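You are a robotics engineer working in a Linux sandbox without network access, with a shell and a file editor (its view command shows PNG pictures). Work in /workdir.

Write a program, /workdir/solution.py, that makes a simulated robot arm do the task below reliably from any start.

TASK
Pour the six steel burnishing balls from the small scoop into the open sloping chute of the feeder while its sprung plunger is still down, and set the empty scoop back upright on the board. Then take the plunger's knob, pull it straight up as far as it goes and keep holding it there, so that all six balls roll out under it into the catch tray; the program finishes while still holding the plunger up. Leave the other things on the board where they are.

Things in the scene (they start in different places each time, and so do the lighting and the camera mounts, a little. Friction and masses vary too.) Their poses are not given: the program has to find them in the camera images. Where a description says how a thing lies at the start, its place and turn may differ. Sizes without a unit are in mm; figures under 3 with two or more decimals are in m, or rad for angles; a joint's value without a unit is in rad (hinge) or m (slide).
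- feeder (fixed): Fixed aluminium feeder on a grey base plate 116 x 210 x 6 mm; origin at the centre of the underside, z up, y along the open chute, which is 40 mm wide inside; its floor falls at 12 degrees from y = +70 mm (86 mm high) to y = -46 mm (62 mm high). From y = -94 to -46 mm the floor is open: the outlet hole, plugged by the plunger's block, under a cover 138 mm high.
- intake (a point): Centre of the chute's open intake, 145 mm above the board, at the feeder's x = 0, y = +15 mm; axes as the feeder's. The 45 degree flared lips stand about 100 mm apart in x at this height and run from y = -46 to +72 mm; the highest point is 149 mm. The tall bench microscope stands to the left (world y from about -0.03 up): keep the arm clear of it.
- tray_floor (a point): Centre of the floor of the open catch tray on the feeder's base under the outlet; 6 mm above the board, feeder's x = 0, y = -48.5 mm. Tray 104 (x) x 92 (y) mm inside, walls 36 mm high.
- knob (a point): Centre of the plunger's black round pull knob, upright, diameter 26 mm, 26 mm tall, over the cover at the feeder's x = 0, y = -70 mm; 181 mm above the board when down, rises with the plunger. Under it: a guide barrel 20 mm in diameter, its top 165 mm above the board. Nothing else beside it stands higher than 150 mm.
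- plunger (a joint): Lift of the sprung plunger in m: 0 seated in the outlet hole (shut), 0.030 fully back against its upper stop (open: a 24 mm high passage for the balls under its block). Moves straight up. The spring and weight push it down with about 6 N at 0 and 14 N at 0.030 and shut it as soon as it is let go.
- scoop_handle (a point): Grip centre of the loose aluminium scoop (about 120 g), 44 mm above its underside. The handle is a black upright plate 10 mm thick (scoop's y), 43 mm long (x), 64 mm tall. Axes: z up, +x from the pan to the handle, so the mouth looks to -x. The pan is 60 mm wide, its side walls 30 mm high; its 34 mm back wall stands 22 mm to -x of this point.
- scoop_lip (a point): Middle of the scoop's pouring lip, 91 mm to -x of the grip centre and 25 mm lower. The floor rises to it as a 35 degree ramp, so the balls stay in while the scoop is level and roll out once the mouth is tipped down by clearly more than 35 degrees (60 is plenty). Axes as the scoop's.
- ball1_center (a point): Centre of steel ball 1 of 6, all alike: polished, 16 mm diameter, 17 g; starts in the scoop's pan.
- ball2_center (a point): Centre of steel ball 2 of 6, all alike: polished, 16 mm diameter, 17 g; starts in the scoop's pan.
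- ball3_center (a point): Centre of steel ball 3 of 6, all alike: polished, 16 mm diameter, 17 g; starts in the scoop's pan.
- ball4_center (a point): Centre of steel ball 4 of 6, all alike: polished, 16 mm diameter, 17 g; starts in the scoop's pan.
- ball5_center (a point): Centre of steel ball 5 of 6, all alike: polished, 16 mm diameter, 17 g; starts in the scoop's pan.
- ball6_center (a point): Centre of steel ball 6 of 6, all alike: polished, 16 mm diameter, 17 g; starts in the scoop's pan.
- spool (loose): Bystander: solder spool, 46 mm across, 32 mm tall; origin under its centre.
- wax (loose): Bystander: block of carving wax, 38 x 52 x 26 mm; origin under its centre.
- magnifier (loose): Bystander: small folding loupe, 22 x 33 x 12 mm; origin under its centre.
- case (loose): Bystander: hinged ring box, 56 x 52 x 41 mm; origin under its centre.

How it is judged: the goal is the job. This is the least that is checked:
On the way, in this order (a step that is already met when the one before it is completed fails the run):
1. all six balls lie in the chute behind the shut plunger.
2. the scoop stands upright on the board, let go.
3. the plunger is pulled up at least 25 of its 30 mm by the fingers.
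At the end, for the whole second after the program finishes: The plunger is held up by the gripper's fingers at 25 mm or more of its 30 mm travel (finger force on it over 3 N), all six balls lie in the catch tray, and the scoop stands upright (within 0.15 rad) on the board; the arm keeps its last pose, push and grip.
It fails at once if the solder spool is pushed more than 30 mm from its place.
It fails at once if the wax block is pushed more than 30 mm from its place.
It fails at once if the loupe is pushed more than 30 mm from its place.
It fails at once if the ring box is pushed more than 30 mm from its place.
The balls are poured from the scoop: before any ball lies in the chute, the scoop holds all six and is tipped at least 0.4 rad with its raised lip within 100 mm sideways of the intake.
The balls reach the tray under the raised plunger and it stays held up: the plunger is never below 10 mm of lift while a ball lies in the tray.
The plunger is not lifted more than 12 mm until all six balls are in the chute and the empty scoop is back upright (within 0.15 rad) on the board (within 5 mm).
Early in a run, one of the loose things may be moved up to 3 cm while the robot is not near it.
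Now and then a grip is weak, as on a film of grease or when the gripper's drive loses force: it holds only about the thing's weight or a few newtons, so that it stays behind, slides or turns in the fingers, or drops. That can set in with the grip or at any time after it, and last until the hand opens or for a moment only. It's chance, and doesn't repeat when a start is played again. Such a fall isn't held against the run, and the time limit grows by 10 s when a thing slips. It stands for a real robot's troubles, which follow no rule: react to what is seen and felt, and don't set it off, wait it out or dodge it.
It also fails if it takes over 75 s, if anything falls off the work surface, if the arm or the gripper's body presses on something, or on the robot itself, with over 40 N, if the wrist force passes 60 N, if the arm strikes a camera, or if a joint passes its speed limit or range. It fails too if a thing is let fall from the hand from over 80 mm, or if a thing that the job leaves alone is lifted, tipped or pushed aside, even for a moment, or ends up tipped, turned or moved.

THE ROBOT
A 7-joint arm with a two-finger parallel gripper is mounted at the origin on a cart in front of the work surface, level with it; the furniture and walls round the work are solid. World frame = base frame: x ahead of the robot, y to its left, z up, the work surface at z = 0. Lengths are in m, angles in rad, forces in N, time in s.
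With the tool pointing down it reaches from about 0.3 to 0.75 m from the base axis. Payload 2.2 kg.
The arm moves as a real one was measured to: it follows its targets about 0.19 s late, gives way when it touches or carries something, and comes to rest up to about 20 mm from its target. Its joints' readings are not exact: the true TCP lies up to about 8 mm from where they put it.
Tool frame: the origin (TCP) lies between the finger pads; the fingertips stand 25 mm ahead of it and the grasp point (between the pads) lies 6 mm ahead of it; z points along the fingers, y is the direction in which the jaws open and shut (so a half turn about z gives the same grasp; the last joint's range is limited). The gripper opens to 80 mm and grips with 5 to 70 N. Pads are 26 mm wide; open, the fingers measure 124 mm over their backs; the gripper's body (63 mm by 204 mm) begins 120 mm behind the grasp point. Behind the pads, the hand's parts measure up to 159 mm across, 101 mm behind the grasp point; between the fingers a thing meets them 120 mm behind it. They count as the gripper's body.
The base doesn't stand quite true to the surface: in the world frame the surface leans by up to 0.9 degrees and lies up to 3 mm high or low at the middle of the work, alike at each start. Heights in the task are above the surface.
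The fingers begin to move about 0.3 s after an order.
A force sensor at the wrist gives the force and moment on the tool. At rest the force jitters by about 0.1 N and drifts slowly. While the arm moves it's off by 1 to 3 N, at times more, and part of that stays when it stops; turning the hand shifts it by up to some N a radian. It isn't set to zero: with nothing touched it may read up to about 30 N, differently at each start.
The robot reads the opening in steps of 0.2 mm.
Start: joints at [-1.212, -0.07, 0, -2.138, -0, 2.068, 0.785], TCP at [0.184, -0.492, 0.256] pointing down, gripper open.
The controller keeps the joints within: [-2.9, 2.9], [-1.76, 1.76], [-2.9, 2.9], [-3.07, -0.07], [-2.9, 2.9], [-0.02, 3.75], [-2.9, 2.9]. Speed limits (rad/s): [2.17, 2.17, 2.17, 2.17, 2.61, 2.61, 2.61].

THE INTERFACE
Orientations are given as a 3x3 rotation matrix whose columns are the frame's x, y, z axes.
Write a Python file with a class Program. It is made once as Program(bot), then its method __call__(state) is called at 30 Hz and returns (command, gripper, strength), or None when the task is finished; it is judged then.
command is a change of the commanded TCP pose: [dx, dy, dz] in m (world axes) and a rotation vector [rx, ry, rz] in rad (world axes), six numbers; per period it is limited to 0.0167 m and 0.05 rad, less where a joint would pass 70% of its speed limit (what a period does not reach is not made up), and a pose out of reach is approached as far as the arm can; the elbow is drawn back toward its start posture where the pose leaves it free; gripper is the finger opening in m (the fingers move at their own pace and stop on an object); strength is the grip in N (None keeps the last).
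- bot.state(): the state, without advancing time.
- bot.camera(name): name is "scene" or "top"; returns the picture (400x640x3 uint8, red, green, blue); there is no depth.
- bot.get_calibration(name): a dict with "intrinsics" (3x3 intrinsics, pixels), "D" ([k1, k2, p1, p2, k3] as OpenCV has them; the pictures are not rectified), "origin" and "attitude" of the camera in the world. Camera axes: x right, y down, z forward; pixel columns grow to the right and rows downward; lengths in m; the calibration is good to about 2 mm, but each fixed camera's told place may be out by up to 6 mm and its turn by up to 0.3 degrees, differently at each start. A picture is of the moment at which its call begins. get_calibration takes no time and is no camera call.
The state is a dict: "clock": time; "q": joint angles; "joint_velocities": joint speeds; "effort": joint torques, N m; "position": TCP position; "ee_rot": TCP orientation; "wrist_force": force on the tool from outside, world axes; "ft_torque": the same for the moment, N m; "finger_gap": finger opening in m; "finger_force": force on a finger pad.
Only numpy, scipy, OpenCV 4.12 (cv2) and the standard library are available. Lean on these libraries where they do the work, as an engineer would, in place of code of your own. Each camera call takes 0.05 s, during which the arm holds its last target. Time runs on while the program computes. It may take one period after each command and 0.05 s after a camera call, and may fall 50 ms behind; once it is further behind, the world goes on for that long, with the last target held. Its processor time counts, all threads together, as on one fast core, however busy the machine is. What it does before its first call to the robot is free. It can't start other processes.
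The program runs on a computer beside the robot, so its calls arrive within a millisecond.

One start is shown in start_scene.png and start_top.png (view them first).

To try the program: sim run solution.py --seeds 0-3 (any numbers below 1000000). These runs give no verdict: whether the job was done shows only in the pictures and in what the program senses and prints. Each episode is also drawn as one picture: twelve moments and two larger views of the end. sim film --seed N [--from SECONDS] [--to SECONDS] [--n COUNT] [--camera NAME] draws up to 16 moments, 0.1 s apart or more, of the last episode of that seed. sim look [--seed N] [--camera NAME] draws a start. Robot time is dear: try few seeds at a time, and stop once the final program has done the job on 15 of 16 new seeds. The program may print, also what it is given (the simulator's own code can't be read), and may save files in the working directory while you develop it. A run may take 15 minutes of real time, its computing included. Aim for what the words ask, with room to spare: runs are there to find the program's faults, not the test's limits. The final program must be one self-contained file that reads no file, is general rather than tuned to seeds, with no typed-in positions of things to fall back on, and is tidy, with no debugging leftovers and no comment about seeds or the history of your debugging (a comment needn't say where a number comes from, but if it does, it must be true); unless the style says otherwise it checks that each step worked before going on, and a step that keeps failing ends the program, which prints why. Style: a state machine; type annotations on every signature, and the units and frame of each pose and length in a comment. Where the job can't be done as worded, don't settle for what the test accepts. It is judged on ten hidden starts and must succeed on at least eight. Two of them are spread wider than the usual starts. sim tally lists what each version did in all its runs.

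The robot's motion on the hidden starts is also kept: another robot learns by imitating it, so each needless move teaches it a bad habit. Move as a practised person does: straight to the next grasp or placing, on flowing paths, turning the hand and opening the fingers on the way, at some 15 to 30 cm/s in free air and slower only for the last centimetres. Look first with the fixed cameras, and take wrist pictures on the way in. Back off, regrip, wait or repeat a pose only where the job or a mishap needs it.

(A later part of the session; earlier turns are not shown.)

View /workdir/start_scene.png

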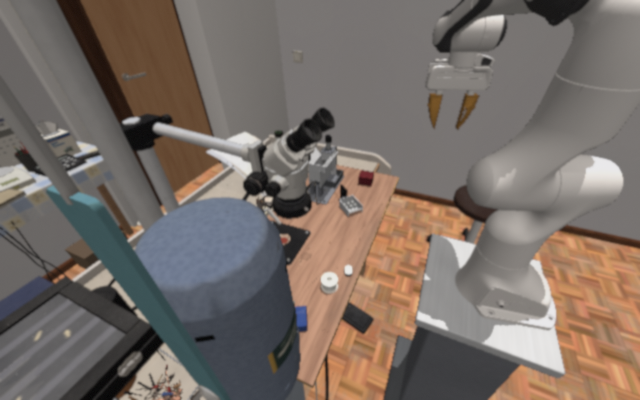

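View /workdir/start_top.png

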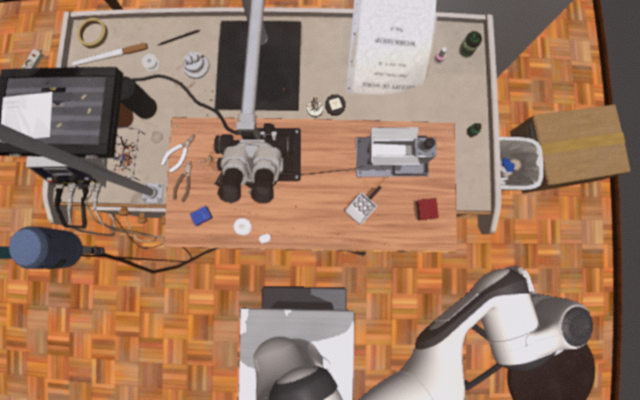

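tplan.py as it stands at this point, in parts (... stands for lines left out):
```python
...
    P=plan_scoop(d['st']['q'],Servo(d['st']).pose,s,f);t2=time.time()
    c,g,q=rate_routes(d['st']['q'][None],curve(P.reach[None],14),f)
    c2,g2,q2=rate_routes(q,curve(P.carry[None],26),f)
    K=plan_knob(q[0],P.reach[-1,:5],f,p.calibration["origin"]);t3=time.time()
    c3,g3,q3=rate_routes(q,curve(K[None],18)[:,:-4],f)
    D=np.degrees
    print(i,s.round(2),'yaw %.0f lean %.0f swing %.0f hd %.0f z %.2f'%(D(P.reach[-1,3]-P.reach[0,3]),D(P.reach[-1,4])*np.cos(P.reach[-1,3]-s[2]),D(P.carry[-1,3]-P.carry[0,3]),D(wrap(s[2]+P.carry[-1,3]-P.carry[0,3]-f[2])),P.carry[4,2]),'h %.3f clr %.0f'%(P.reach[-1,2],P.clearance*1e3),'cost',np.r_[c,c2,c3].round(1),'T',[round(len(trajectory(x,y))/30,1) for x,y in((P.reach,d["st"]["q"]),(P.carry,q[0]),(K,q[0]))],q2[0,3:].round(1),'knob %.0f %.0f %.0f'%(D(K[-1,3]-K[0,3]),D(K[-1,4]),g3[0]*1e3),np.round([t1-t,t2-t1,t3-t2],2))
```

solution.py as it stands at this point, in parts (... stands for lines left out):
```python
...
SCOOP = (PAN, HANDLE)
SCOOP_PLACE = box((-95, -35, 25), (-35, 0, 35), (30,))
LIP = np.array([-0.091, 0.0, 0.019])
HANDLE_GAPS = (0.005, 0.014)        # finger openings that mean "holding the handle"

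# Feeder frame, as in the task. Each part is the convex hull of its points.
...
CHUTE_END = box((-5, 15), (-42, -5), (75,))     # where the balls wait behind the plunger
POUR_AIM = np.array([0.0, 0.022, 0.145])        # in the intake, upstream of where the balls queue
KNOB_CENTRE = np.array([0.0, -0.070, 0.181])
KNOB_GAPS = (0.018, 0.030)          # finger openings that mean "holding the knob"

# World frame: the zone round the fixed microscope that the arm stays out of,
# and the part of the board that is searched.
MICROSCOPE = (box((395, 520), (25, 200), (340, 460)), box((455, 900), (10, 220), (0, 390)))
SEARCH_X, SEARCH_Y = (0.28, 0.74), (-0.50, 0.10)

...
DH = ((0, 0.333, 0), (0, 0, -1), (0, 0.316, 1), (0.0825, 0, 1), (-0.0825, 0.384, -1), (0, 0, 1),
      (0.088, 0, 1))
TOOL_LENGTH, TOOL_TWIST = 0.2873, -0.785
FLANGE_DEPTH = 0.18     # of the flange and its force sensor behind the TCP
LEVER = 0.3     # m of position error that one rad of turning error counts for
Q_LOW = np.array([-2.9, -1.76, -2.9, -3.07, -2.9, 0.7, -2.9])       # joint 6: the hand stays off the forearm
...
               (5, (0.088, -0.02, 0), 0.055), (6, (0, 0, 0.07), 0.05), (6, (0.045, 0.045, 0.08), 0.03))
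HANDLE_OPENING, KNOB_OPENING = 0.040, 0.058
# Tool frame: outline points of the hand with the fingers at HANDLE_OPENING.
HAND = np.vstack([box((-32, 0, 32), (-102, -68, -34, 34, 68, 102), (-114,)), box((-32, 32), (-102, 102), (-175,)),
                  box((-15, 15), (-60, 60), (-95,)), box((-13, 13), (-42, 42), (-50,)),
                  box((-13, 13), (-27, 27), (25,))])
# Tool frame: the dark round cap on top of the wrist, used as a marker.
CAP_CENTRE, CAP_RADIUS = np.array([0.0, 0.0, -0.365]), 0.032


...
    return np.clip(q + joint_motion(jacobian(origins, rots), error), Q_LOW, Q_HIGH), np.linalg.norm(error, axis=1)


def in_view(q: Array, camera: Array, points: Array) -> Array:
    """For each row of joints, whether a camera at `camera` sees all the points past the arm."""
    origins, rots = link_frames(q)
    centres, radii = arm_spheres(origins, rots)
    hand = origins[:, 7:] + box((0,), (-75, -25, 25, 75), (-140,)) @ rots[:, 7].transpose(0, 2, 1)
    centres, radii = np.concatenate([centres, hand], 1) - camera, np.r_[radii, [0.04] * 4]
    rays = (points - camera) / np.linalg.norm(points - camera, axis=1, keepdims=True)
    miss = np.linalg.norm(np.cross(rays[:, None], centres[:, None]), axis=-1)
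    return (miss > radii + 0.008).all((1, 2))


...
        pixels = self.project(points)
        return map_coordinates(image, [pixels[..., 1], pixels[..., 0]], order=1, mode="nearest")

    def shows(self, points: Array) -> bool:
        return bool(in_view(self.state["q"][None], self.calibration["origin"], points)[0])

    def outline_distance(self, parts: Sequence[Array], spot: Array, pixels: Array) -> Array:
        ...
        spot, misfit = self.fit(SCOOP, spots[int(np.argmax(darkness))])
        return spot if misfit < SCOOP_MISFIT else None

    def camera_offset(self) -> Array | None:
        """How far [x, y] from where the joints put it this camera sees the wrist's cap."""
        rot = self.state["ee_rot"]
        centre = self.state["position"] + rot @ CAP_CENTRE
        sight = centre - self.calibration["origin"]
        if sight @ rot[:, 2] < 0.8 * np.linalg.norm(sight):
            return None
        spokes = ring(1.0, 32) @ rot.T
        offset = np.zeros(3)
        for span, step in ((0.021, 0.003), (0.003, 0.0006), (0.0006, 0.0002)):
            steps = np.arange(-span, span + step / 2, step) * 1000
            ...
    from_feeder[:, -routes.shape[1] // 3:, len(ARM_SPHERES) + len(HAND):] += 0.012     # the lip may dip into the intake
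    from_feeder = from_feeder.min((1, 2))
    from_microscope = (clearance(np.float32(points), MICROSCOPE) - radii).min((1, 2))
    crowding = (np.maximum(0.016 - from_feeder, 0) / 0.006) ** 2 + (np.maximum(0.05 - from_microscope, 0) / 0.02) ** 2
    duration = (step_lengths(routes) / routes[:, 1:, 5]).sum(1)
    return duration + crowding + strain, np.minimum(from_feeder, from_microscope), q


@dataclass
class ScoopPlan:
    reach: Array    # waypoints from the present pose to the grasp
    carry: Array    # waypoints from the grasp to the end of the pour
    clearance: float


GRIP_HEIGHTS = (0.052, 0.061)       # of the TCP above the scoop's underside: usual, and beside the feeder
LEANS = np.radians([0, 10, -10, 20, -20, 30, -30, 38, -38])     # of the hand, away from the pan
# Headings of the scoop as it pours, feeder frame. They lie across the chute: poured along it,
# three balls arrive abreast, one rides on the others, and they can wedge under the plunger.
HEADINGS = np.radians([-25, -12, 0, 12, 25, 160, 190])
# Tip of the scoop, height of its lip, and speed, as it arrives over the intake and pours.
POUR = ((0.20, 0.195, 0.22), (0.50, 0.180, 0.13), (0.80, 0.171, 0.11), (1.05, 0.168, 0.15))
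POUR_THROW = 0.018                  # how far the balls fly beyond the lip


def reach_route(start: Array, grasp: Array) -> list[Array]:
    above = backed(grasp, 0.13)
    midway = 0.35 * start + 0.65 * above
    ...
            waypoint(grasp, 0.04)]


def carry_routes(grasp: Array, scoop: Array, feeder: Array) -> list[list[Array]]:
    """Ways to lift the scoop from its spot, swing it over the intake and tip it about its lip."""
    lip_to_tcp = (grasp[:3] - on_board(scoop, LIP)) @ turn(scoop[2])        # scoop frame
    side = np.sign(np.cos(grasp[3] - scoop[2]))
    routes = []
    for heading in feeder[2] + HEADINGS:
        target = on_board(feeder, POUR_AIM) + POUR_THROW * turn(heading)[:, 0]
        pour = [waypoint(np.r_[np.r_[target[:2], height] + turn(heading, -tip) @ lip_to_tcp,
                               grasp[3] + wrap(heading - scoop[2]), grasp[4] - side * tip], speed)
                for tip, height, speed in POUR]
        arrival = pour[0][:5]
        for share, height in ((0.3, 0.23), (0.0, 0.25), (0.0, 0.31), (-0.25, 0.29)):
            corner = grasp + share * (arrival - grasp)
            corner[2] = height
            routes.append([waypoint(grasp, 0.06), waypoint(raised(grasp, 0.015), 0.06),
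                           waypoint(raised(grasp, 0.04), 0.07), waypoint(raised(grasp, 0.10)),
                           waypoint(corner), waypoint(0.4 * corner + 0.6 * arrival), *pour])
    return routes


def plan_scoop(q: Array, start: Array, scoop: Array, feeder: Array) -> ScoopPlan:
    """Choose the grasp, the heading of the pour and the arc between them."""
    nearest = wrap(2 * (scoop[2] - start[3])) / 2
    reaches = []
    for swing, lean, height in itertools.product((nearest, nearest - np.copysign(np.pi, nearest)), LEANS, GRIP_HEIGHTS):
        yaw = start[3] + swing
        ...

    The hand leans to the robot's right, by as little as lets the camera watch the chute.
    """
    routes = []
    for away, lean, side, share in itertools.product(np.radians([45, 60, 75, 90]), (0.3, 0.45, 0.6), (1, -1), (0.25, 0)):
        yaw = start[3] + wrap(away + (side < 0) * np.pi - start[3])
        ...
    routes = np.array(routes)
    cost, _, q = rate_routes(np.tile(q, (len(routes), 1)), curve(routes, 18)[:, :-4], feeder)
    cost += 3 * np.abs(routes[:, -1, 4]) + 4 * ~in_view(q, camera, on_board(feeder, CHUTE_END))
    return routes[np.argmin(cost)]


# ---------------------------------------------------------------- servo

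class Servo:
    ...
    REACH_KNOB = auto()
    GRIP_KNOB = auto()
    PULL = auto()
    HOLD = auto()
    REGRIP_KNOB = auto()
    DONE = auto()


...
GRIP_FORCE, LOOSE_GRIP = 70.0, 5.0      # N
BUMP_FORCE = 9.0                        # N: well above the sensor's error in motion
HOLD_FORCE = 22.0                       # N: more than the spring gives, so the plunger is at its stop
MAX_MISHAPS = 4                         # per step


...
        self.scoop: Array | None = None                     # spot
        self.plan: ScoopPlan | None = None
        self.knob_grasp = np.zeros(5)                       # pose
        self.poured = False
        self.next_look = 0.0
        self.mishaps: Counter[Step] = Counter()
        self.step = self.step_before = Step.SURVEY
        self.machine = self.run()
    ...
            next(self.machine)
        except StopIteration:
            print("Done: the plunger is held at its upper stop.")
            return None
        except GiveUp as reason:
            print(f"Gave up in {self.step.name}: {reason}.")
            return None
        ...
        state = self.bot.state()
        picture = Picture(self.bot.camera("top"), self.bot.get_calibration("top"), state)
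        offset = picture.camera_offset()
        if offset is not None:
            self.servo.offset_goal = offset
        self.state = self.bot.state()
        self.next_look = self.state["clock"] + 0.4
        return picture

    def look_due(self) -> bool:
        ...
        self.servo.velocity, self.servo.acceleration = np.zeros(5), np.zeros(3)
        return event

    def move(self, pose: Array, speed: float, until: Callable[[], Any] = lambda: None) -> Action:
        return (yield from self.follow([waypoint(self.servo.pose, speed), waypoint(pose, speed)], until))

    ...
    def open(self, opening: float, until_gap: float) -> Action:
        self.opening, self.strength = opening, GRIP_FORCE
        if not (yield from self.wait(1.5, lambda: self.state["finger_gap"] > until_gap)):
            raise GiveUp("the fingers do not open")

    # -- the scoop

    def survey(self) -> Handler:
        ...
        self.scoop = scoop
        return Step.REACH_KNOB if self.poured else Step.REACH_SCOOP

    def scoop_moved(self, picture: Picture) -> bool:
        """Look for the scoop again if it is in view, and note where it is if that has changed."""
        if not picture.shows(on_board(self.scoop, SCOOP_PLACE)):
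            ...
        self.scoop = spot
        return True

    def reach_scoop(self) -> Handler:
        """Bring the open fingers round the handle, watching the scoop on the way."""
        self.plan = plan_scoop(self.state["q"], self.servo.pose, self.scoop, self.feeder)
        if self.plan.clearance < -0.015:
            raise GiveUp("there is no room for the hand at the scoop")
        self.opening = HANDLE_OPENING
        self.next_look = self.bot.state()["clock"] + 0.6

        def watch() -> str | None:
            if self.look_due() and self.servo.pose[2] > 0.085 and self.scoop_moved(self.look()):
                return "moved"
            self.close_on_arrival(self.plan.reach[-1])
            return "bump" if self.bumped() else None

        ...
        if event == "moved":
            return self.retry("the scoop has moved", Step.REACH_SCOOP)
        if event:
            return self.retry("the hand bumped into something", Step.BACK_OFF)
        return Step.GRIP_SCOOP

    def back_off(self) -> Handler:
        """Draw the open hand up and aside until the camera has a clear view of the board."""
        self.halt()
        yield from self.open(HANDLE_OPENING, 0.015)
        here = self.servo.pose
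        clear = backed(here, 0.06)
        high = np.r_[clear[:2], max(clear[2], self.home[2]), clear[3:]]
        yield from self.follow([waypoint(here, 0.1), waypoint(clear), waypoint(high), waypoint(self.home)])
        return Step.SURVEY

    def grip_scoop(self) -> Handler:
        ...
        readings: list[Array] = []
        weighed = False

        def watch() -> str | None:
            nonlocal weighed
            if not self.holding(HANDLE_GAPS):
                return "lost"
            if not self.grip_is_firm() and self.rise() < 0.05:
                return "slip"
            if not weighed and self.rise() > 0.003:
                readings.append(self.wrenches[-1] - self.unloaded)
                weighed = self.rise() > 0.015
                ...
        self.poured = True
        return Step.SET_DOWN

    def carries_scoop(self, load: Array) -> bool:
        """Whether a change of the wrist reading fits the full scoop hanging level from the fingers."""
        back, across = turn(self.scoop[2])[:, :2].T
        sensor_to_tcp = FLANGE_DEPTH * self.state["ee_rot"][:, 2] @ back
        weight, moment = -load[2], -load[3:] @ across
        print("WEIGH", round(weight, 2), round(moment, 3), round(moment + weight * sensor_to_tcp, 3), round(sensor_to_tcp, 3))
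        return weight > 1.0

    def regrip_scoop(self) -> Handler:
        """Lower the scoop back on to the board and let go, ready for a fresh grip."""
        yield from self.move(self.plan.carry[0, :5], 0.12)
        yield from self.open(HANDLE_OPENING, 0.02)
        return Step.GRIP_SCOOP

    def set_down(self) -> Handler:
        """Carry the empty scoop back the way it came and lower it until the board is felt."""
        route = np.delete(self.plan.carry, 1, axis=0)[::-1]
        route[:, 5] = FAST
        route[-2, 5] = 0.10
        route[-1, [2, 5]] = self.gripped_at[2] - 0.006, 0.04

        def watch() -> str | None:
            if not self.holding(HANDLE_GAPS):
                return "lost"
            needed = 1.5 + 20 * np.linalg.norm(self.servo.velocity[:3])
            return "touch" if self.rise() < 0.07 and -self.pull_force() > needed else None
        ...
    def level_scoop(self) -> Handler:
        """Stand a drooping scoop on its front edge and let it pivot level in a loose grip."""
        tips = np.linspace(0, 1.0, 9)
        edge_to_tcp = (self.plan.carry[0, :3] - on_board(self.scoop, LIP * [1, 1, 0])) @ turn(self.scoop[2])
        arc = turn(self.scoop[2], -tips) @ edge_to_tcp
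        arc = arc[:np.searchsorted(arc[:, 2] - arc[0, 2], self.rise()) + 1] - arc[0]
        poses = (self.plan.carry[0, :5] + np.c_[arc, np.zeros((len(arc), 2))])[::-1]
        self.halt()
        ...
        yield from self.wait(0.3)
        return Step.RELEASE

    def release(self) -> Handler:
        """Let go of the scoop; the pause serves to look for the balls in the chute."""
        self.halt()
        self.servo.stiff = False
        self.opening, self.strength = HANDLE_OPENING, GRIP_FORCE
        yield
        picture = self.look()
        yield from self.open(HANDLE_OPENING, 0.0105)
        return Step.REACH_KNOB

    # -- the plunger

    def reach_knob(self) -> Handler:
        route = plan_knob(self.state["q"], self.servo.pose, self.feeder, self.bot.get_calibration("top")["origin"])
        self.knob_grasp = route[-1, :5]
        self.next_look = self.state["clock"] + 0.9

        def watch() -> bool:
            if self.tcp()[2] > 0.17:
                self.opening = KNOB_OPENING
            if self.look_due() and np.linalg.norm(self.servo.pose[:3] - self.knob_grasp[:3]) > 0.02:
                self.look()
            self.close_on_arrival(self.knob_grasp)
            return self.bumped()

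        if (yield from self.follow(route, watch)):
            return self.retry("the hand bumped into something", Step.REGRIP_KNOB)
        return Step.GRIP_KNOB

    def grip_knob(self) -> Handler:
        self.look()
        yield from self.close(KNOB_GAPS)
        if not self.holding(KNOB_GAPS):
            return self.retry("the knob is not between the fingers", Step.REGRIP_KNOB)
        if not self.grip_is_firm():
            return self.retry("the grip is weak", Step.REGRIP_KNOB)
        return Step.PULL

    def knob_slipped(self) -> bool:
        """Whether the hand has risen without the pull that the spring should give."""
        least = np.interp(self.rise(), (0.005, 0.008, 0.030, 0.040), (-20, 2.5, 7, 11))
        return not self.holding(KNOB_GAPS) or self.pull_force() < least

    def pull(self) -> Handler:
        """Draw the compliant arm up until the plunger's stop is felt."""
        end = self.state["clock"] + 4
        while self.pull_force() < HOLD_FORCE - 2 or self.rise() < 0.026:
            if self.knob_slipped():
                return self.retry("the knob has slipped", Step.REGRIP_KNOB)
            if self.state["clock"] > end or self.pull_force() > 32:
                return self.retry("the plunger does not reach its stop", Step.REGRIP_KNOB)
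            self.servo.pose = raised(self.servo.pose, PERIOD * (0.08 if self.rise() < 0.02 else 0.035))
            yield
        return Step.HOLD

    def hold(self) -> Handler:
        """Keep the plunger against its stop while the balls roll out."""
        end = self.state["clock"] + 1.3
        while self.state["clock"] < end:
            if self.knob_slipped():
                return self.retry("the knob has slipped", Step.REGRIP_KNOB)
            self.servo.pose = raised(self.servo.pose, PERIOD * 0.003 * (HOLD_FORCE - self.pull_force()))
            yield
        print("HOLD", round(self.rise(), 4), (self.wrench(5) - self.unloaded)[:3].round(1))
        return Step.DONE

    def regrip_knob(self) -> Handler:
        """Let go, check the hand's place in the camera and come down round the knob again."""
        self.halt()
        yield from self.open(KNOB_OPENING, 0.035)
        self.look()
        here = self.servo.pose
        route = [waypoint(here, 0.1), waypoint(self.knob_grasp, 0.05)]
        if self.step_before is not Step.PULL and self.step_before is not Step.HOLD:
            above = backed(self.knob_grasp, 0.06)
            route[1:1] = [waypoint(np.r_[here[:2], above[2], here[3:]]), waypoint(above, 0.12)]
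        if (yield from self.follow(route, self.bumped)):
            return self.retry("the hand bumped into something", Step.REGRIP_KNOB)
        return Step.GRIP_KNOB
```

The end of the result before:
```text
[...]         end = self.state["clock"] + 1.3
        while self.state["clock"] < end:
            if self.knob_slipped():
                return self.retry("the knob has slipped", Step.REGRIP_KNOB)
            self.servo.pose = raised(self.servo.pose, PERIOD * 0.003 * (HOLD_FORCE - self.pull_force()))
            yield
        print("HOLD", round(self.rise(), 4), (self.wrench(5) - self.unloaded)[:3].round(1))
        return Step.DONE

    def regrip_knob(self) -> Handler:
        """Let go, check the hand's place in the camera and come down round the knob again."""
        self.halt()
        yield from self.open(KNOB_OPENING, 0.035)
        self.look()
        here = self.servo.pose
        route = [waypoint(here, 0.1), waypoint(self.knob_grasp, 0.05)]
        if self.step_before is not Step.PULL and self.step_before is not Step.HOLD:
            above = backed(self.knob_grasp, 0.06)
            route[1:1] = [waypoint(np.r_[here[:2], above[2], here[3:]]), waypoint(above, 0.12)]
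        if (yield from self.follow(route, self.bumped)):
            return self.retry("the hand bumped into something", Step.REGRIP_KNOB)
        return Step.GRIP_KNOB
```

```bash
cd /workdir; cp solution.py v1.py; python3 - <<'E'
s=open('solution.py').read()
def rep(a,b):
    global s
    assert s.count(a)==1,(s.count(a),a)
    s=s.replace(a,b)
def between(a,b,new):
    global s
    i=s.index(a);j=s.index(b,i) if b else len(s)
    s=s[:i]+new+s[j:]
rep("(0.005, 0.014)","(0.003, 0.014)");rep("(0.018, 0.030)","(0.010, 0.030)")
rep("MICROSCOPE = (box((395, 520), (25, 200), (340, 460)), box((455, 900), (10, 220), (0, 390)))",
"MICROSCOPE = (box((398, 520), (32, 200), (375, 458)), box((432, 600), (25, 200), (280, 405)),\n              box((458, 900), (10, 220), (0, 390)))")
between("HAND = np.vstack","# Tool frame: the dark","""FINGER_BACKS = ((25, 25), (0, 34), (-20, 41), (-38, 50), (-65, 54), (-95, 60))      # z and half width, mm
HAND = np.vstack([box((-32, 0, 32), (-102, -68, -34, 34, 68, 102), (-114,)), box((-32, 32), (-102, 102), (-175,)),
                  *(box((-14, 14), (-y, y), (z,)) for z, y in FINGER_BACKS)])
""")
rep("[0.0, 0.0, -0.365]","[0.0, 0.0, -0.358]")
rep("FLANGE_DEPTH = 0.18     # of the flange and its force sensor behind the TCP","FLANGE_DEPTH = 0.18     # of the flange behind the TCP")
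rep("def in_view(q: Array, camera: Array, points: Array) -> Array:","def in_view(q: Array, camera: Array, points: Array, margin: float) -> Array:")
rep('''box((0,), (-75, -25, 25, 75), (-140,)) @''','''np.r_[box((0,), (-75, -25, 25, 75), (-140,)), box((0,), (-30, 30), (-75,))] @''')
rep("    hand = origins[:, 7:] + np.r_[box((0,), (-75, -25, 25, 75), (-140,)), box((0,), (-30, 30), (-75,))] @ rots[:, 7].transpose(0, 2, 1)\n",
"    hand = np.r_[box((0,), (-75, -25, 25, 75), (-140,)), box((0,), (-25, 25), (-75,)), box((0,), (0,), (-15,))]\n    hand = origins[:, 7:] + hand @ rots[:, 7].transpose(0, 2, 1)\n")
rep("[0.04] * 4]","[0.04] * 4, [0.03] * 3]");rep("radii + 0.008","radii + margin")
rep('''    def shows(self, points: Array) -> bool:
        return bool(in_view(self.state["q"][None], self.calibration["origin"], points)[0])''','''    def shows(self, points: Array, margin: float) -> bool:
        """Whether the arm leaves world points in view, with `margin` m to spare."""
        return bool(in_view(self.state["q"][None], self.calibration["origin"], points, margin)[0])''')
rep('''    def camera_offset''','''    def refind_scoop(self, near: Array) -> Array | None:
        spot, misfit = self.fit(SCOOP, near)
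        return spot if misfit < SCOOP_MISFIT else self.find_scoop()

    def ball_contrast(self, feeder: Array, upto: float) -> float:
        """The clearest bright centre in a dark rim between the plunger and the feeder's y = `upto`.

        A log ratio of brightness: about 0.2 for a lit ball, near 0 for bare floor or a shadow's edge.
        """
        centres = on_board(feeder, box(np.arange(-4, 15, 1.5), np.arange(-39, upto * 1000, 1.5), (76,)))[:, None]
        middle = self.sample(self.grey, centres + ring(0.0015, 4)).mean(1)
        rim = np.minimum(*(self.sample(self.grey, centres + ring(radius, 12)) for radius in (0.0065, 0.008)))
        return float(np.log(middle / np.sort(rim, axis=1)[:, -2]).max())

    def camera_offset''')
rep("np.maximum(0.05 - from_microscope, 0) / 0.02) ** 2","np.maximum(0.05 - from_microscope, 0) / 0.018) ** 2")
rep("(np.maximum(0.016 - from_feeder, 0) / 0.006) ** 2 + ","(np.maximum(0.016 - from_feeder, 0) / 0.005) ** 2\n    crowding += ")
between("@dataclass","GRIP_HEIGHTS",'''@dataclass
class ScoopPlan:
    reach: Array        # waypoints from the present pose to the grasp
    carry: Array        # waypoints from the grasp to the end of the pour
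    sidestep: Array     # [x, y] of the low move to and from the grasp; zero where there is room above it
    clearance: float

    @property
    def grasp(self) -> Array:
        return self.reach[-1, :5]


SIDESTEPS = np.array([[0, 0], [-0.08, 0], [-0.05, -0.07]])
''')
between("def reach_route","def carry_routes",'''def shifted(pose: Array, sidestep: Array) -> Array:
    return pose + np.r_[sidestep, 0, 0, 0]


def departure(grasp: Array, sidestep: Array) -> list[Array]:
    """Waypoints that take the open fingers from the handle into free air."""
    if sidestep.any():
        poses = raised(grasp, 0.03), raised(grasp, 0.07), shifted(raised(grasp, 0.10), sidestep)
    else:
        poses = backed(grasp, 0.03), backed(grasp, 0.07), backed(grasp, 0.13)
    return [waypoint(pose, speed) for pose, speed in zip((grasp, *poses), (0.05, 0.11, 0.2, FAST))]


def reach_route(start: Array, grasp: Array, sidestep: Array) -> list[Array]:
    arrival = departure(grasp, sidestep)[::-1]
    above = arrival[0][:5]
    midway = 0.35 * start + 0.65 * above
    midway[:3] = *(start + above)[:2] / 2, max(above[2], min(start[2], 0.24))
    return [waypoint(start), waypoint(midway), *arrival]


''')
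rep("def carry_routes(grasp: Array, scoop","def carry_routes(grasp: Array, sidestep: Array, scoop")
between("        for share, height in ((0.3","    return routes\n\n\ndef plan_scoop",'''        for share, height in ((0.3, 0.23), (0.0, 0.25), (0.0, 0.31), (-0.25, 0.29)):
            corner = lift[-1][:5] + share * (arrival - lift[-1][:5])
            corner[2] = height
            routes.append([*lift, waypoint(corner), waypoint(0.4 * corner + 0.6 * arrival), *pour])
''')
rep('''    routes = []
    for heading in''','''    lift = [waypoint(grasp, 0.06), waypoint(raised(grasp, 0.025), 0.07), waypoint(raised(grasp, 0.075), 0.22),
            waypoint(shifted(raised(grasp, 0.11), sidestep))]
    routes = []
    for heading in''')
between("def plan_scoop","# ---------------------------------------------------------------- servo",'''def plan_scoop(q: Array, start: Array, scoop: Array, feeder: Array, bad_pitches: Sequence[float]) -> ScoopPlan:
    """Choose the grasp, the heading of the pour and the arc between them.

    Grasps with a pitch in `bad_pitches` have met an obstacle before and come last.
    """
    nearest = wrap(2 * (scoop[2] - start[3])) / 2
    grasps = []
    for swing, lean, height in itertools.product((nearest, nearest - np.copysign(np.pi, nearest)), LEANS, GRIP_HEIGHTS):
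        yaw = start[3] + swing
        grip = np.array([0.003 + 0.018 * max(np.sin(lean), 0), 0, height])      # fingertips clear the back wall
        grasps.append(np.r_[on_board(scoop, grip), yaw, lean * np.sign(np.cos(yaw - scoop[2]))])
    reaches = np.array([reach_route(start, grasp, sidestep) for grasp in grasps for sidestep in SIDESTEPS])
    reach_cost, reach_gap, at_grasp = rate_routes(np.tile(q, (len(reaches), 1)), curve(reaches, 18), feeder)
    pitches = np.abs(reaches[:, -1, 4])
    reach_cost += 1.2 * pitches + 120 * reaches[:, -1, 2] + 6 * np.isin(pitches, np.abs(bad_pitches))
    reach_cost = (reach_cost.reshape(len(grasps), -1) + 0.6 * SIDESTEPS.any(1))

    outline = on_board(scoop, np.vstack([box((-91, -56, -22), (-31, 31), (0,)),
                                         box((-91,), (-31, 0, 31), (30,)), HANDLE[4:]]))
    owners, carries, loads = [], [], []
    for index in np.argsort(reach_cost.min(1))[:7]:
        grasp, choice = grasps[index], reach_cost[index].argmin()
        routes = carry_routes(grasp, SIDESTEPS[choice], scoop, feeder)
        carries += routes
        owners += [index * len(SIDESTEPS) + choice] * len(routes)
        loads += [(outline - grasp[:3]) @ tool_rotation(grasp)] * len(routes)
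    carries = np.array(carries)
    carry_cost, carry_gap, _ = rate_routes(at_grasp[owners], curve(carries, 26), feeder, np.array(loads), 4)
    best = np.argmin(reach_cost.ravel()[owners] + 1.5 * carry_cost)
    owner = owners[best]
    return ScoopPlan(reaches[owner], carries[best], SIDESTEPS[owner % len(SIDESTEPS)],
                     min(reach_gap[owner], carry_gap[best]))


def plan_knob(q: Array, start: Array, sidestep: Array, feeder: Array, camera: Array) -> Array:
    """Waypoints that draw the open fingers off the scoop's handle and put them round the knob.

    The hand leans to the robot's right, by as little as lets the camera watch the chute.
    """
    leave = [waypoint(point[:5], 2 * point[5]) for point in departure(start, sidestep)]
    leave = [np.r_[point[:5], min(point[5], FAST)] for point in leave]
    routes = []
    for away, lean, side, share in itertools.product(np.radians([45, 60, 75, 90]), (0.3, 0.45, 0.6), (1, -1), (0.3, 0)):
        yaw = start[3] + wrap(away + (side < 0) * np.pi - start[3])
        grasp = np.r_[on_board(feeder, KNOB_CENTRE) + [0, 0, 0.006], yaw, -side * lean]
        above = raised(backed(grasp, 0.04), 0.05)
        corner = leave[-1][:5] + share * (above - leave[-1][:5])
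        corner[2] = above[2]
        routes.append([*leave, waypoint(corner), waypoint(above),
                       waypoint(raised(backed(grasp, 0.015), 0.02), 0.11), waypoint(grasp, 0.05)])
    routes = np.array(routes)
    cost, _, q = rate_routes(np.tile(q, (len(routes), 1)), curve(routes, 24)[:, :-5], feeder)
    for _ in range(3):
        q, _ = step_towards(q, raised(routes[:, -1, :5], PLUNGER_TRAVEL))
    cost += 3 * np.abs(routes[:, -1, 4]) + 4 * ~in_view(q, camera, on_board(feeder, CHUTE_END), 0.01)
    return routes[np.argmin(cost)]


''')
rep('''    leave = [waypoint(point[:5], 2 * point[5]) for point in departure(start, sidestep)]
    leave = [np.r_[point[:5], min(point[5], FAST)] for point in leave]
''','''    leave = [waypoint(point[:5], min(2 * point[5], FAST)) for point in departure(start, sidestep)]
''')
rep("KNOB_GAPS = ","PLUNGER_TRAVEL = 0.030\nKNOB_GAPS = ")
rep("    HOLD = auto()\n","    HOLD = auto()\n    FREE_BALLS = auto()\n")
rep('''MAX_MISHAPS = 4 ''','''BALLS_SEEN, BALL_STUCK = 0.04, 0.07     # ball contrasts: each errs on the side of going on
MAX_MISHAPS = 4 ''')
rep('''        self.poured = False
''','''        self.bad_pitches: list[float] = []
        self.poured = False
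        self.balls_in_chute: list[bool] = []                # what each clear view after the pour showed
        self.scoop_upright: list[bool] = []
''')
rep('''        if offset is not None:
            self.servo.offset_goal = offset
''','''        if offset is not None:
            self.offsets.append(offset)
            self.servo.offset_goal = np.mean(self.offsets, axis=0)
''')
rep("        self.next_look = 0.0\n","        self.offsets: deque[Array] = deque(maxlen=3)        # latest camera offsets [x, y]\n        self.next_look = 0.0\n")
rep('''self.state["clock"] + 0.4
''','''self.state["clock"] + 0.45
''')
rep('''            raise GiveUp("the fingers do not open")
''','''            raise GiveUp("the fingers do not open")
        self.wrenches = deque([self.wrenches[-1]], maxlen=self.wrenches.maxlen)
''')
between("    def scoop_moved","    def reach_scoop",'''    def scoop_moved(self) -> bool:
        """Look for the scoop again while it is in view, and note where it is if that has changed."""
        picture = self.look()
        if not picture.shows(on_board(self.scoop, SCOOP_PLACE), 0.008):
            self.next_look = np.inf
            return False
        spot = picture.refind_scoop(self.scoop)
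        if spot is None or np.abs(on_board(spot, HANDLE) - on_board(self.scoop, HANDLE)).max() < 0.004:
            return False
        self.scoop = spot
        return True

''')
rep("self.scoop, self.feeder)\n        if self.plan.clearance < -0.015","self.scoop, self.feeder, self.bad_pitches)\n        if self.plan.clearance < -0.015")
rep("self.scoop_moved(self.look())","self.scoop_moved()")
rep("self.close_on_arrival(self.plan.reach[-1])","self.close_on_arrival(self.plan.grasp)")
rep('''        if event:
            return self.retry("the hand bumped into something", Step.BACK_OFF)''','''        if event:
            self.bad_pitches.append(self.plan.grasp[4])
            return self.retry("the hand bumped into something", Step.BACK_OFF)''')
between("        here = self.servo.pose\n        clear =","        return Step.SURVEY",'''        leave = departure(self.servo.pose, self.plan.sidestep)
        high = leave[-1].copy()
        high[2] = max(high[2], self.home[2])
        yield from self.follow([*leave, high, waypoint(self.home)])
''')
rep("self.rise() < 0.05:","self.rise() < 0.10:")
between("            if not weighed and self.rise() > 0.003","            return None\n\n        event = (yield from self.follow(self.plan.carry",'''            if not weighed and self.rise() > 0.0015:
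                readings.append(self.wrenches[-1] - self.unloaded)
                weighed = self.rise() > 0.012
                if weighed and not self.carries_scoop(np.mean(readings, axis=0)):
                    return "slip"
''')
between("    def carries_scoop","    def set_down",'''    def carries_scoop(self, load: Array) -> bool:
        """Whether a change of the wrist reading says that the scoop has come up level.

        If it turns or slides in the fingers, the board goes on bearing half its weight or more.
        After two such alarms only a clear lack of weight counts.
        """
        back, across = turn(self.scoop[2])[:, :2].T
        lever = TOOL_LENGTH * self.state["ee_rot"][:, 2] @ back     # sensor to TCP, along the scoop's x
        felt = np.array([-load[2], -load[3:] @ across])             # weight N, mouth-down moment N m
        if self.mishaps[Step.POUR] >= 2:
            return felt[0] > 1.0
        level, dragging = np.array([2.6, 2.4 * (0.04 - lever)]), np.array([1.4, -0.04 - 1.3 * lever])
        noise = np.array([0.45, 0.05])
        print("WEIGH", felt.round(2), level.round(2), dragging.round(2))
        return np.linalg.norm((felt - level) / noise) < np.linalg.norm((felt - dragging) / noise)

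    def regrip_scoop(self) -> Handler:
        """Lower the scoop back on to the board and let go, ready for a fresh grip."""
        over = raised(self.plan.grasp, min(self.servo.pose[2] - self.plan.grasp[2], 0.05))
        yield from self.follow([waypoint(self.servo.pose), waypoint(over, 0.15), waypoint(self.plan.grasp, 0.06)])
        yield from self.open(HANDLE_OPENING, 0.015)
        return Step.GRIP_SCOOP if self.mishaps[Step.POUR] < 2 else Step.BACK_OFF

''')
between("        route = np.delete(self.plan.carry","        def watch() -> str | None:\n            if not self.holding(HANDLE_GAPS):\n                return \"lost\"\n            needed",'''        route = self.plan.carry[::-1].copy()
        route[:, 5] = *[FAST] * (len(route) - 3), 0.2, 0.10, 0.05
        route[-1, 2] = self.gripped_at[2] - 0.007

''')
s=s.replace("self.plan.carry[0, :3]","self.plan.grasp[:3]").replace("self.plan.carry[0, :5]","self.plan.grasp")
between("    def release(",None,'''    def release(self) -> Handler:
        """Let go of the scoop; the pause serves to look for the balls in the chute."""
        self.halt()
        self.servo.stiff = False
        self.opening, self.strength = HANDLE_OPENING, GRIP_FORCE
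        yield
        self.inspect()
        yield from self.open(HANDLE_OPENING, 0.0105)
        return Step.REACH_KNOB

    def inspect(self) -> None:
        """Take a picture and note whatever it shows of the balls and of the empty scoop."""
        picture = self.look()
        if picture.shows(on_board(self.feeder, CHUTE_END), 0.008):
            self.balls_in_chute.append(picture.ball_contrast(self.feeder, 0.006) > BALLS_SEEN)
        if not any(self.scoop_upright) and picture.shows(on_board(self.scoop, SCOOP_PLACE), 0.012):
            self.scoop_upright.append(picture.refind_scoop(self.scoop) is not None)

    # -- the plunger

    def reach_knob(self) -> Handler:
        """Bring the open fingers round the knob, checking the work so far on the way."""
        camera = self.bot.get_calibration("top")["origin"]
        route = plan_knob(self.state["q"], self.servo.pose, self.plan.sidestep, self.feeder, camera)
        self.knob_grasp = route[-1, :5]
        self.next_look = self.state["clock"] + 1.4

        def watch() -> bool:
            if self.tcp()[2] > 0.17 and self.opening:
                self.opening = KNOB_OPENING
            if self.look_due() and np.linalg.norm(self.servo.pose[:3] - self.knob_grasp[:3]) > 0.05:
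                self.inspect()
                self.next_look += 0.2
            self.close_on_arrival(self.knob_grasp)
            return self.bumped()

        if (yield from self.follow(route, watch)):
            return self.retry("the hand bumped into something", Step.REGRIP_KNOB)
        return Step.GRIP_KNOB

    def grip_knob(self) -> Handler:
        if self.step_before is Step.REACH_KNOB:
            self.inspect()
        print("SEEN", self.balls_in_chute, self.scoop_upright)
        if self.balls_in_chute and not any(self.balls_in_chute):
            raise GiveUp("there are no balls in the chute")
        if len(self.scoop_upright) > 1 and not any(self.scoop_upright):
            raise GiveUp("the scoop does not stand upright on the board")
        yield from self.close(KNOB_GAPS)
        if not self.holding(KNOB_GAPS):
            return self.retry("the knob is not between the fingers", Step.REGRIP_KNOB)
        if not self.grip_is_firm():
            return self.retry("the grip is weak", Step.REGRIP_KNOB)
        return Step.PULL

    def knob_slipped(self) -> bool:
        """Whether the hand has risen without the pull that the spring should give."""
        if self.rise() < 0.008:
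            return not (self.holding(KNOB_GAPS) and self.grip_is_firm())
        least = np.interp(self.rise(), (0.008, PLUNGER_TRAVEL), (2.5, 7.5))
        return not self.holding(KNOB_GAPS) or self.pull_force() < least

    def pull(self) -> Handler:
        """Draw the compliant arm up until the plunger's stop is felt."""
        end = self.state["clock"] + 4
        while self.pull_force() < HOLD_FORCE - 2 or self.rise() < 0.027:
            if self.knob_slipped():
                return self.retry("the knob has slipped", Step.REGRIP_KNOB)
            if self.state["clock"] > end or self.pull_force() > 34:
                return self.retry("the plunger does not reach its stop", Step.REGRIP_KNOB)
            self.servo.pose = raised(self.servo.pose, PERIOD * (0.08 if self.rise() < 0.02 else 0.035))
            yield
        return Step.HOLD

    def hold(self) -> Handler:
        """Keep the plunger against its stop while the balls roll out, then see that none is left."""
        end = self.state["clock"] + 0.9
        while self.state["clock"] < end:
            if self.knob_slipped():
                return self.retry("the knob has slipped", Step.REGRIP_KNOB)
            self.servo.pose = raised(self.servo.pose, PERIOD * 0.003 * (HOLD_FORCE - self.pull_force()))
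            yield
        if self.pull_force() < HOLD_FORCE - 4:
            return self.retry("the plunger has come off its stop", Step.PULL)
        picture = self.look()
        print("HOLD", round(self.rise(), 4), (self.wrench(5) - self.unloaded)[:3].round(1), round(picture.ball_contrast(self.feeder, -0.024), 2))
        if not picture.shows(on_board(self.feeder, CHUTE_END), -0.01):
            print("The arm hides the chute, so it was not seen to be empty.")
        elif picture.ball_contrast(self.feeder, -0.024) > BALL_STUCK:
            if self.mishaps[Step.HOLD] >= 2:
                raise GiveUp("a ball still seems to lie in the chute; the plunger stays held up")
            return self.retry("a ball seems to be stuck at the plunger", Step.FREE_BALLS)
        return Step.DONE

    def free_balls(self) -> Handler:
        """Let the plunger down by about half its travel, which pushes a wedged ball back."""
        low, end = self.rise() - 0.008, self.state["clock"] + 1.5
        while self.rise() > low and self.state["clock"] < end and self.pull_force() > 5:
            self.servo.pose = raised(self.servo.pose, -PERIOD * 0.04)
            yield
        return Step.PULL

    def regrip_knob(self) -> Handler:
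        """Let go, check the hand's place in the camera and come down round the knob again."""
        self.halt()
        yield from self.open(KNOB_OPENING, 0.035)
        self.look()
        here = self.servo.pose
        route = [waypoint(here, 0.1), waypoint(self.knob_grasp, 0.05)]
        if self.step_before not in (Step.PULL, Step.HOLD) and not self.step_before is Step.GRIP_KNOB:
            above = backed(self.knob_grasp, 0.06)
            route[1:1] = [waypoint(np.r_[here[:2], above[2], here[3:]]), waypoint(above, 0.12)]
        if (yield from self.follow(route, self.bumped)):
            return self.retry("the hand bumped into something", Step.REGRIP_KNOB)
        return Step.GRIP_KNOB
''')
rep("if self.step_before not in (Step.PULL, Step.HOLD) and not self.step_before is Step.GRIP_KNOB:","if self.step_before in (Step.REACH_KNOB, Step.REGRIP_KNOB):       # after a bump, come in from above")
between("    def move(self","    def halt","")
open('solution.py','w').write(s)
E
sed -i 's/plan_scoop(d\[.st.\]\[.q.\],Servo(d\[.st.\]).pose,s,f)/plan_scoop(d["st"]["q"],Servo(d["st"]).pose,s,f,[])/;s/P.reach\[-1,:5\],f,/P.reach[-1,:5],P.sidestep,f,/;s/print(i,s.round(2),/print(i,P.sidestep,/' tplan.py; sed -i 's/shows(pts)/shows(pts,.008)/' res.py; OMP_NUM_THREADS=1 python3 tplan.py
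```

```text
0 [0. 0.] yaw 26 lean 0 swing 57 hd 25 z 0.25 h 0.052 clr 19 cost [2.5 3.4 1.4] T [3.1, 4.2, 3.1] [-2.2  1.2  2.9 -1.2] knob -46 17 19 [0.12 0.19 0.07]
1 [0. 0.] yaw 8 lean -20 swing -83 hd 25 z 0.23 h 0.052 clr 20 cost [2.2 3.5 1.4] T [2.8, 4.3, 3.0] [-2.3  1.6  1.9  1.5] knob -44 26 36 [0.11 0.17 0.07]
2 [0. 0.] yaw -72 lean -30 swing -23 hd 25 z 0.25 h 0.052 clr 18 cost [2.6 3.2 1.4] T [3.2, 4.1, 3.0] [-2.3  2.1  2.1  1.2] knob 7 26 18 [0.12 0.17 0.07]
3 [0. 0.] yaw 45 lean -20 swing -129 hd 25 z 0.23 h 0.052 clr 20 cost [2.2 4.2 1.9] T [2.8, 4.9, 3.6] [-2.1  1.7  2.   1.5] knob 84 -17 45 [0.12 0.17 0.07]
4 [0. 0.] yaw -34 lean 10 swing 81 hd -12 z 0.23 h 0.052 clr 17 cost [2.  3.5 1.3] T [2.6, 4.3, 2.8] [-2.3 -0.1  3.3  0.8] knob -32 17 25 [0.11 0.17 0.07]
5 [0. 0.] yaw -31 lean 10 swing 99 hd -12 z 0.25 h 0.052 clr 13 cost [2.6 4.3 1.5] T [2.9, 5.4, 2.8] [-2.5  1.7  2.9 -1. ] knob -19 26 13 [0.1  0.18 0.07]
6 [0. 0.] yaw -22 lean 10 swing 77 hd -12 z 0.23 h 0.052 clr 20 cost [2.4 3.4 1.4] T [3.0, 4.2, 3.0] [-2.4 -0.1  3.3  0.7] knob -44 26 26 [0.11 0.17 0.07]
7 [0. 0.] yaw 82 lean 0 swing 6 hd 25 z 0.23 h 0.052 clr 20 cost [2.5 3.2 1.4] T [3.1, 3.9, 3.0] [-2.1  1.4  2.5 -1.3] knob 32 -17 32 [0.11 0.17 0.07]
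8 [0. 0.] yaw -49 lean 0 swing 125 hd 0 z 0.23 h 0.052 clr 20 cost [2.1 4.1 1.3] T [2.8, 5.4, 2.8] [-2.4  2.   2.6 -1.4] knob -1 26 44 [0.11 0.17 0.07]
9 [0. 0.] yaw 49 lean -20 swing -128 hd 25 z 0.25 h 0.052 clr 20 cost [2.6 4.6 1.8] T [3.2, 5.2, 3.5] [-2.1  1.7  2.1  1.5] knob 66 -26 42 [0.11 0.17 0.07]
10 [0. 0.] yaw 117 lean 0 swing -30 hd 25 z 0.23 h 0.052 clr 19 cost [2.8 3.3 1.2] T [3.5, 4.3, 2.8] [-2.3  1.8  2.6 -1.4] knob 13 -26 40 [0.12 0.17 0.07]
11 [0. 0.] yaw -30 lean 0 swing 100 hd 12 z 0.23 h 0.052 clr 20 cost [2.2 3.8 1.4] T [2.8, 4.5, 2.9] [-2.4  0.5  3.5 -0.4] knob -36 26 43 [0.11 0.17 0.07]
12 [0. 0.] yaw 50 lean -30 swing 37 hd 25 z 0.31 h 0.052 clr 11 cost [2.2 7.  1.8] T [3.1, 5.1, 4.3] [-2.6  2.3  1.9 -2. ] knob -71 26 25 [0.11 0.17 0.07]
13 [0. 0.] yaw -61 lean -38 swing -31 hd 25 z 0.23 h 0.052 clr 20 cost [3.4 3.9 2.3] T [3.3, 4.0, 3.2] [-2.2  2.   1.9  1.2] knob -5 26 32 [0.11 0.17 0.07]
14 [0. 0.] yaw 52 lean -20 swing -133 hd 25 z 0.25 h 0.052 clr 20 cost [2.4 4.5 1.8] T [3.0, 5.3, 3.5] [-2.1  1.6  2.   1.5] knob 78 -17 45 [0.12 0.17 0.07]
15 [0. 0.] yaw 148 lean 0 swing -64 hd 25 z 0.25 h 0.061 clr 8 cost [6.  6.1 3.9] T [4.0, 4.3, 2.8] [-2.2  1.6  2.6 -1.3] knob -18 -26 8 [0.11 0.17 0.07]
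16 [0. 0.] yaw -27 lean -30 swing -75 hd 12 z 0.31 h 0.052 clr 6 cost [2.3 3.8 1.2] T [2.9, 5.0, 2.8] [-2.5  2.4  2.   1.1] knob -24 26 32 [0.11 0.17 0.07]
17 [0. 0.] yaw -14 lean 0 swing 80 hd 0 z 0.23 h 0.052 clr 17 cost [2.5 3.5 1.4] T [3.1, 4.8, 3.0] [-2.3  2.   2.7 -1.4] knob -37 17 23 [0.12 0.17 0.07]
18 [0. 0.] yaw 26 lean -30 swing -121 hd 25 z 0.23 h 0.052 clr 14 cost [2.7 4.1 1.7] T [3.3, 4.9, 3.3] [-2.2  2.   2.   1.3] knob -76 26 41 [0.11 0.17 0.07]
19 [-0.05 -0.07] yaw -18 lean 10 swing 65 hd -12 z 0.23 h 0.061 clr -2 cost [16.  16.7 14.6] T [3.2, 4.2, 3.1] [-2.7  0.1  3.4  0.8] knob -33 26 1 [0.11 0.17 0.07]
20 [0. 0.] yaw 157 lean -10 swing -62 hd 25 z 0.25 h 0.052 clr 10 cost [4.9 5.  2.7] T [4.1, 4.2, 2.8] [-2.3  1.7  2.2 -1.5] knob -28 -26 10 [0.12 0.17 0.07]
21 [-0.05 -0.07] yaw 74 lean 38 swing 4 hd -170 z 0.25 h 0.052 clr 15 cost [2.8 3.1 1.6] T [3.6, 4.3, 3.8] [-1.1 -0.1  1.4  0.2] knob 41 -26 42 [0.11 0.17 0.07]
22 [0. 0.] yaw -72 lean -38 swing -10 hd 25 z 0.23 h 0.052 clr 20 cost [2.4 3.6 1.5] T [3.0, 4.0, 3.1] [-2.4  2.   1.8  1.1] knob 21 26 44 [0.11 0.17 0.07]
23 [0. 0.] yaw -53 lean -38 swing -35 hd 25 z 0.25 h 0.052 clr 19 cost [2.5 6.3 1.3] T [3.0, 4.1, 2.9] [-2.5  2.2  1.8  1.1] knob 18 26 39 [0.11 0.17 0.07]
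```

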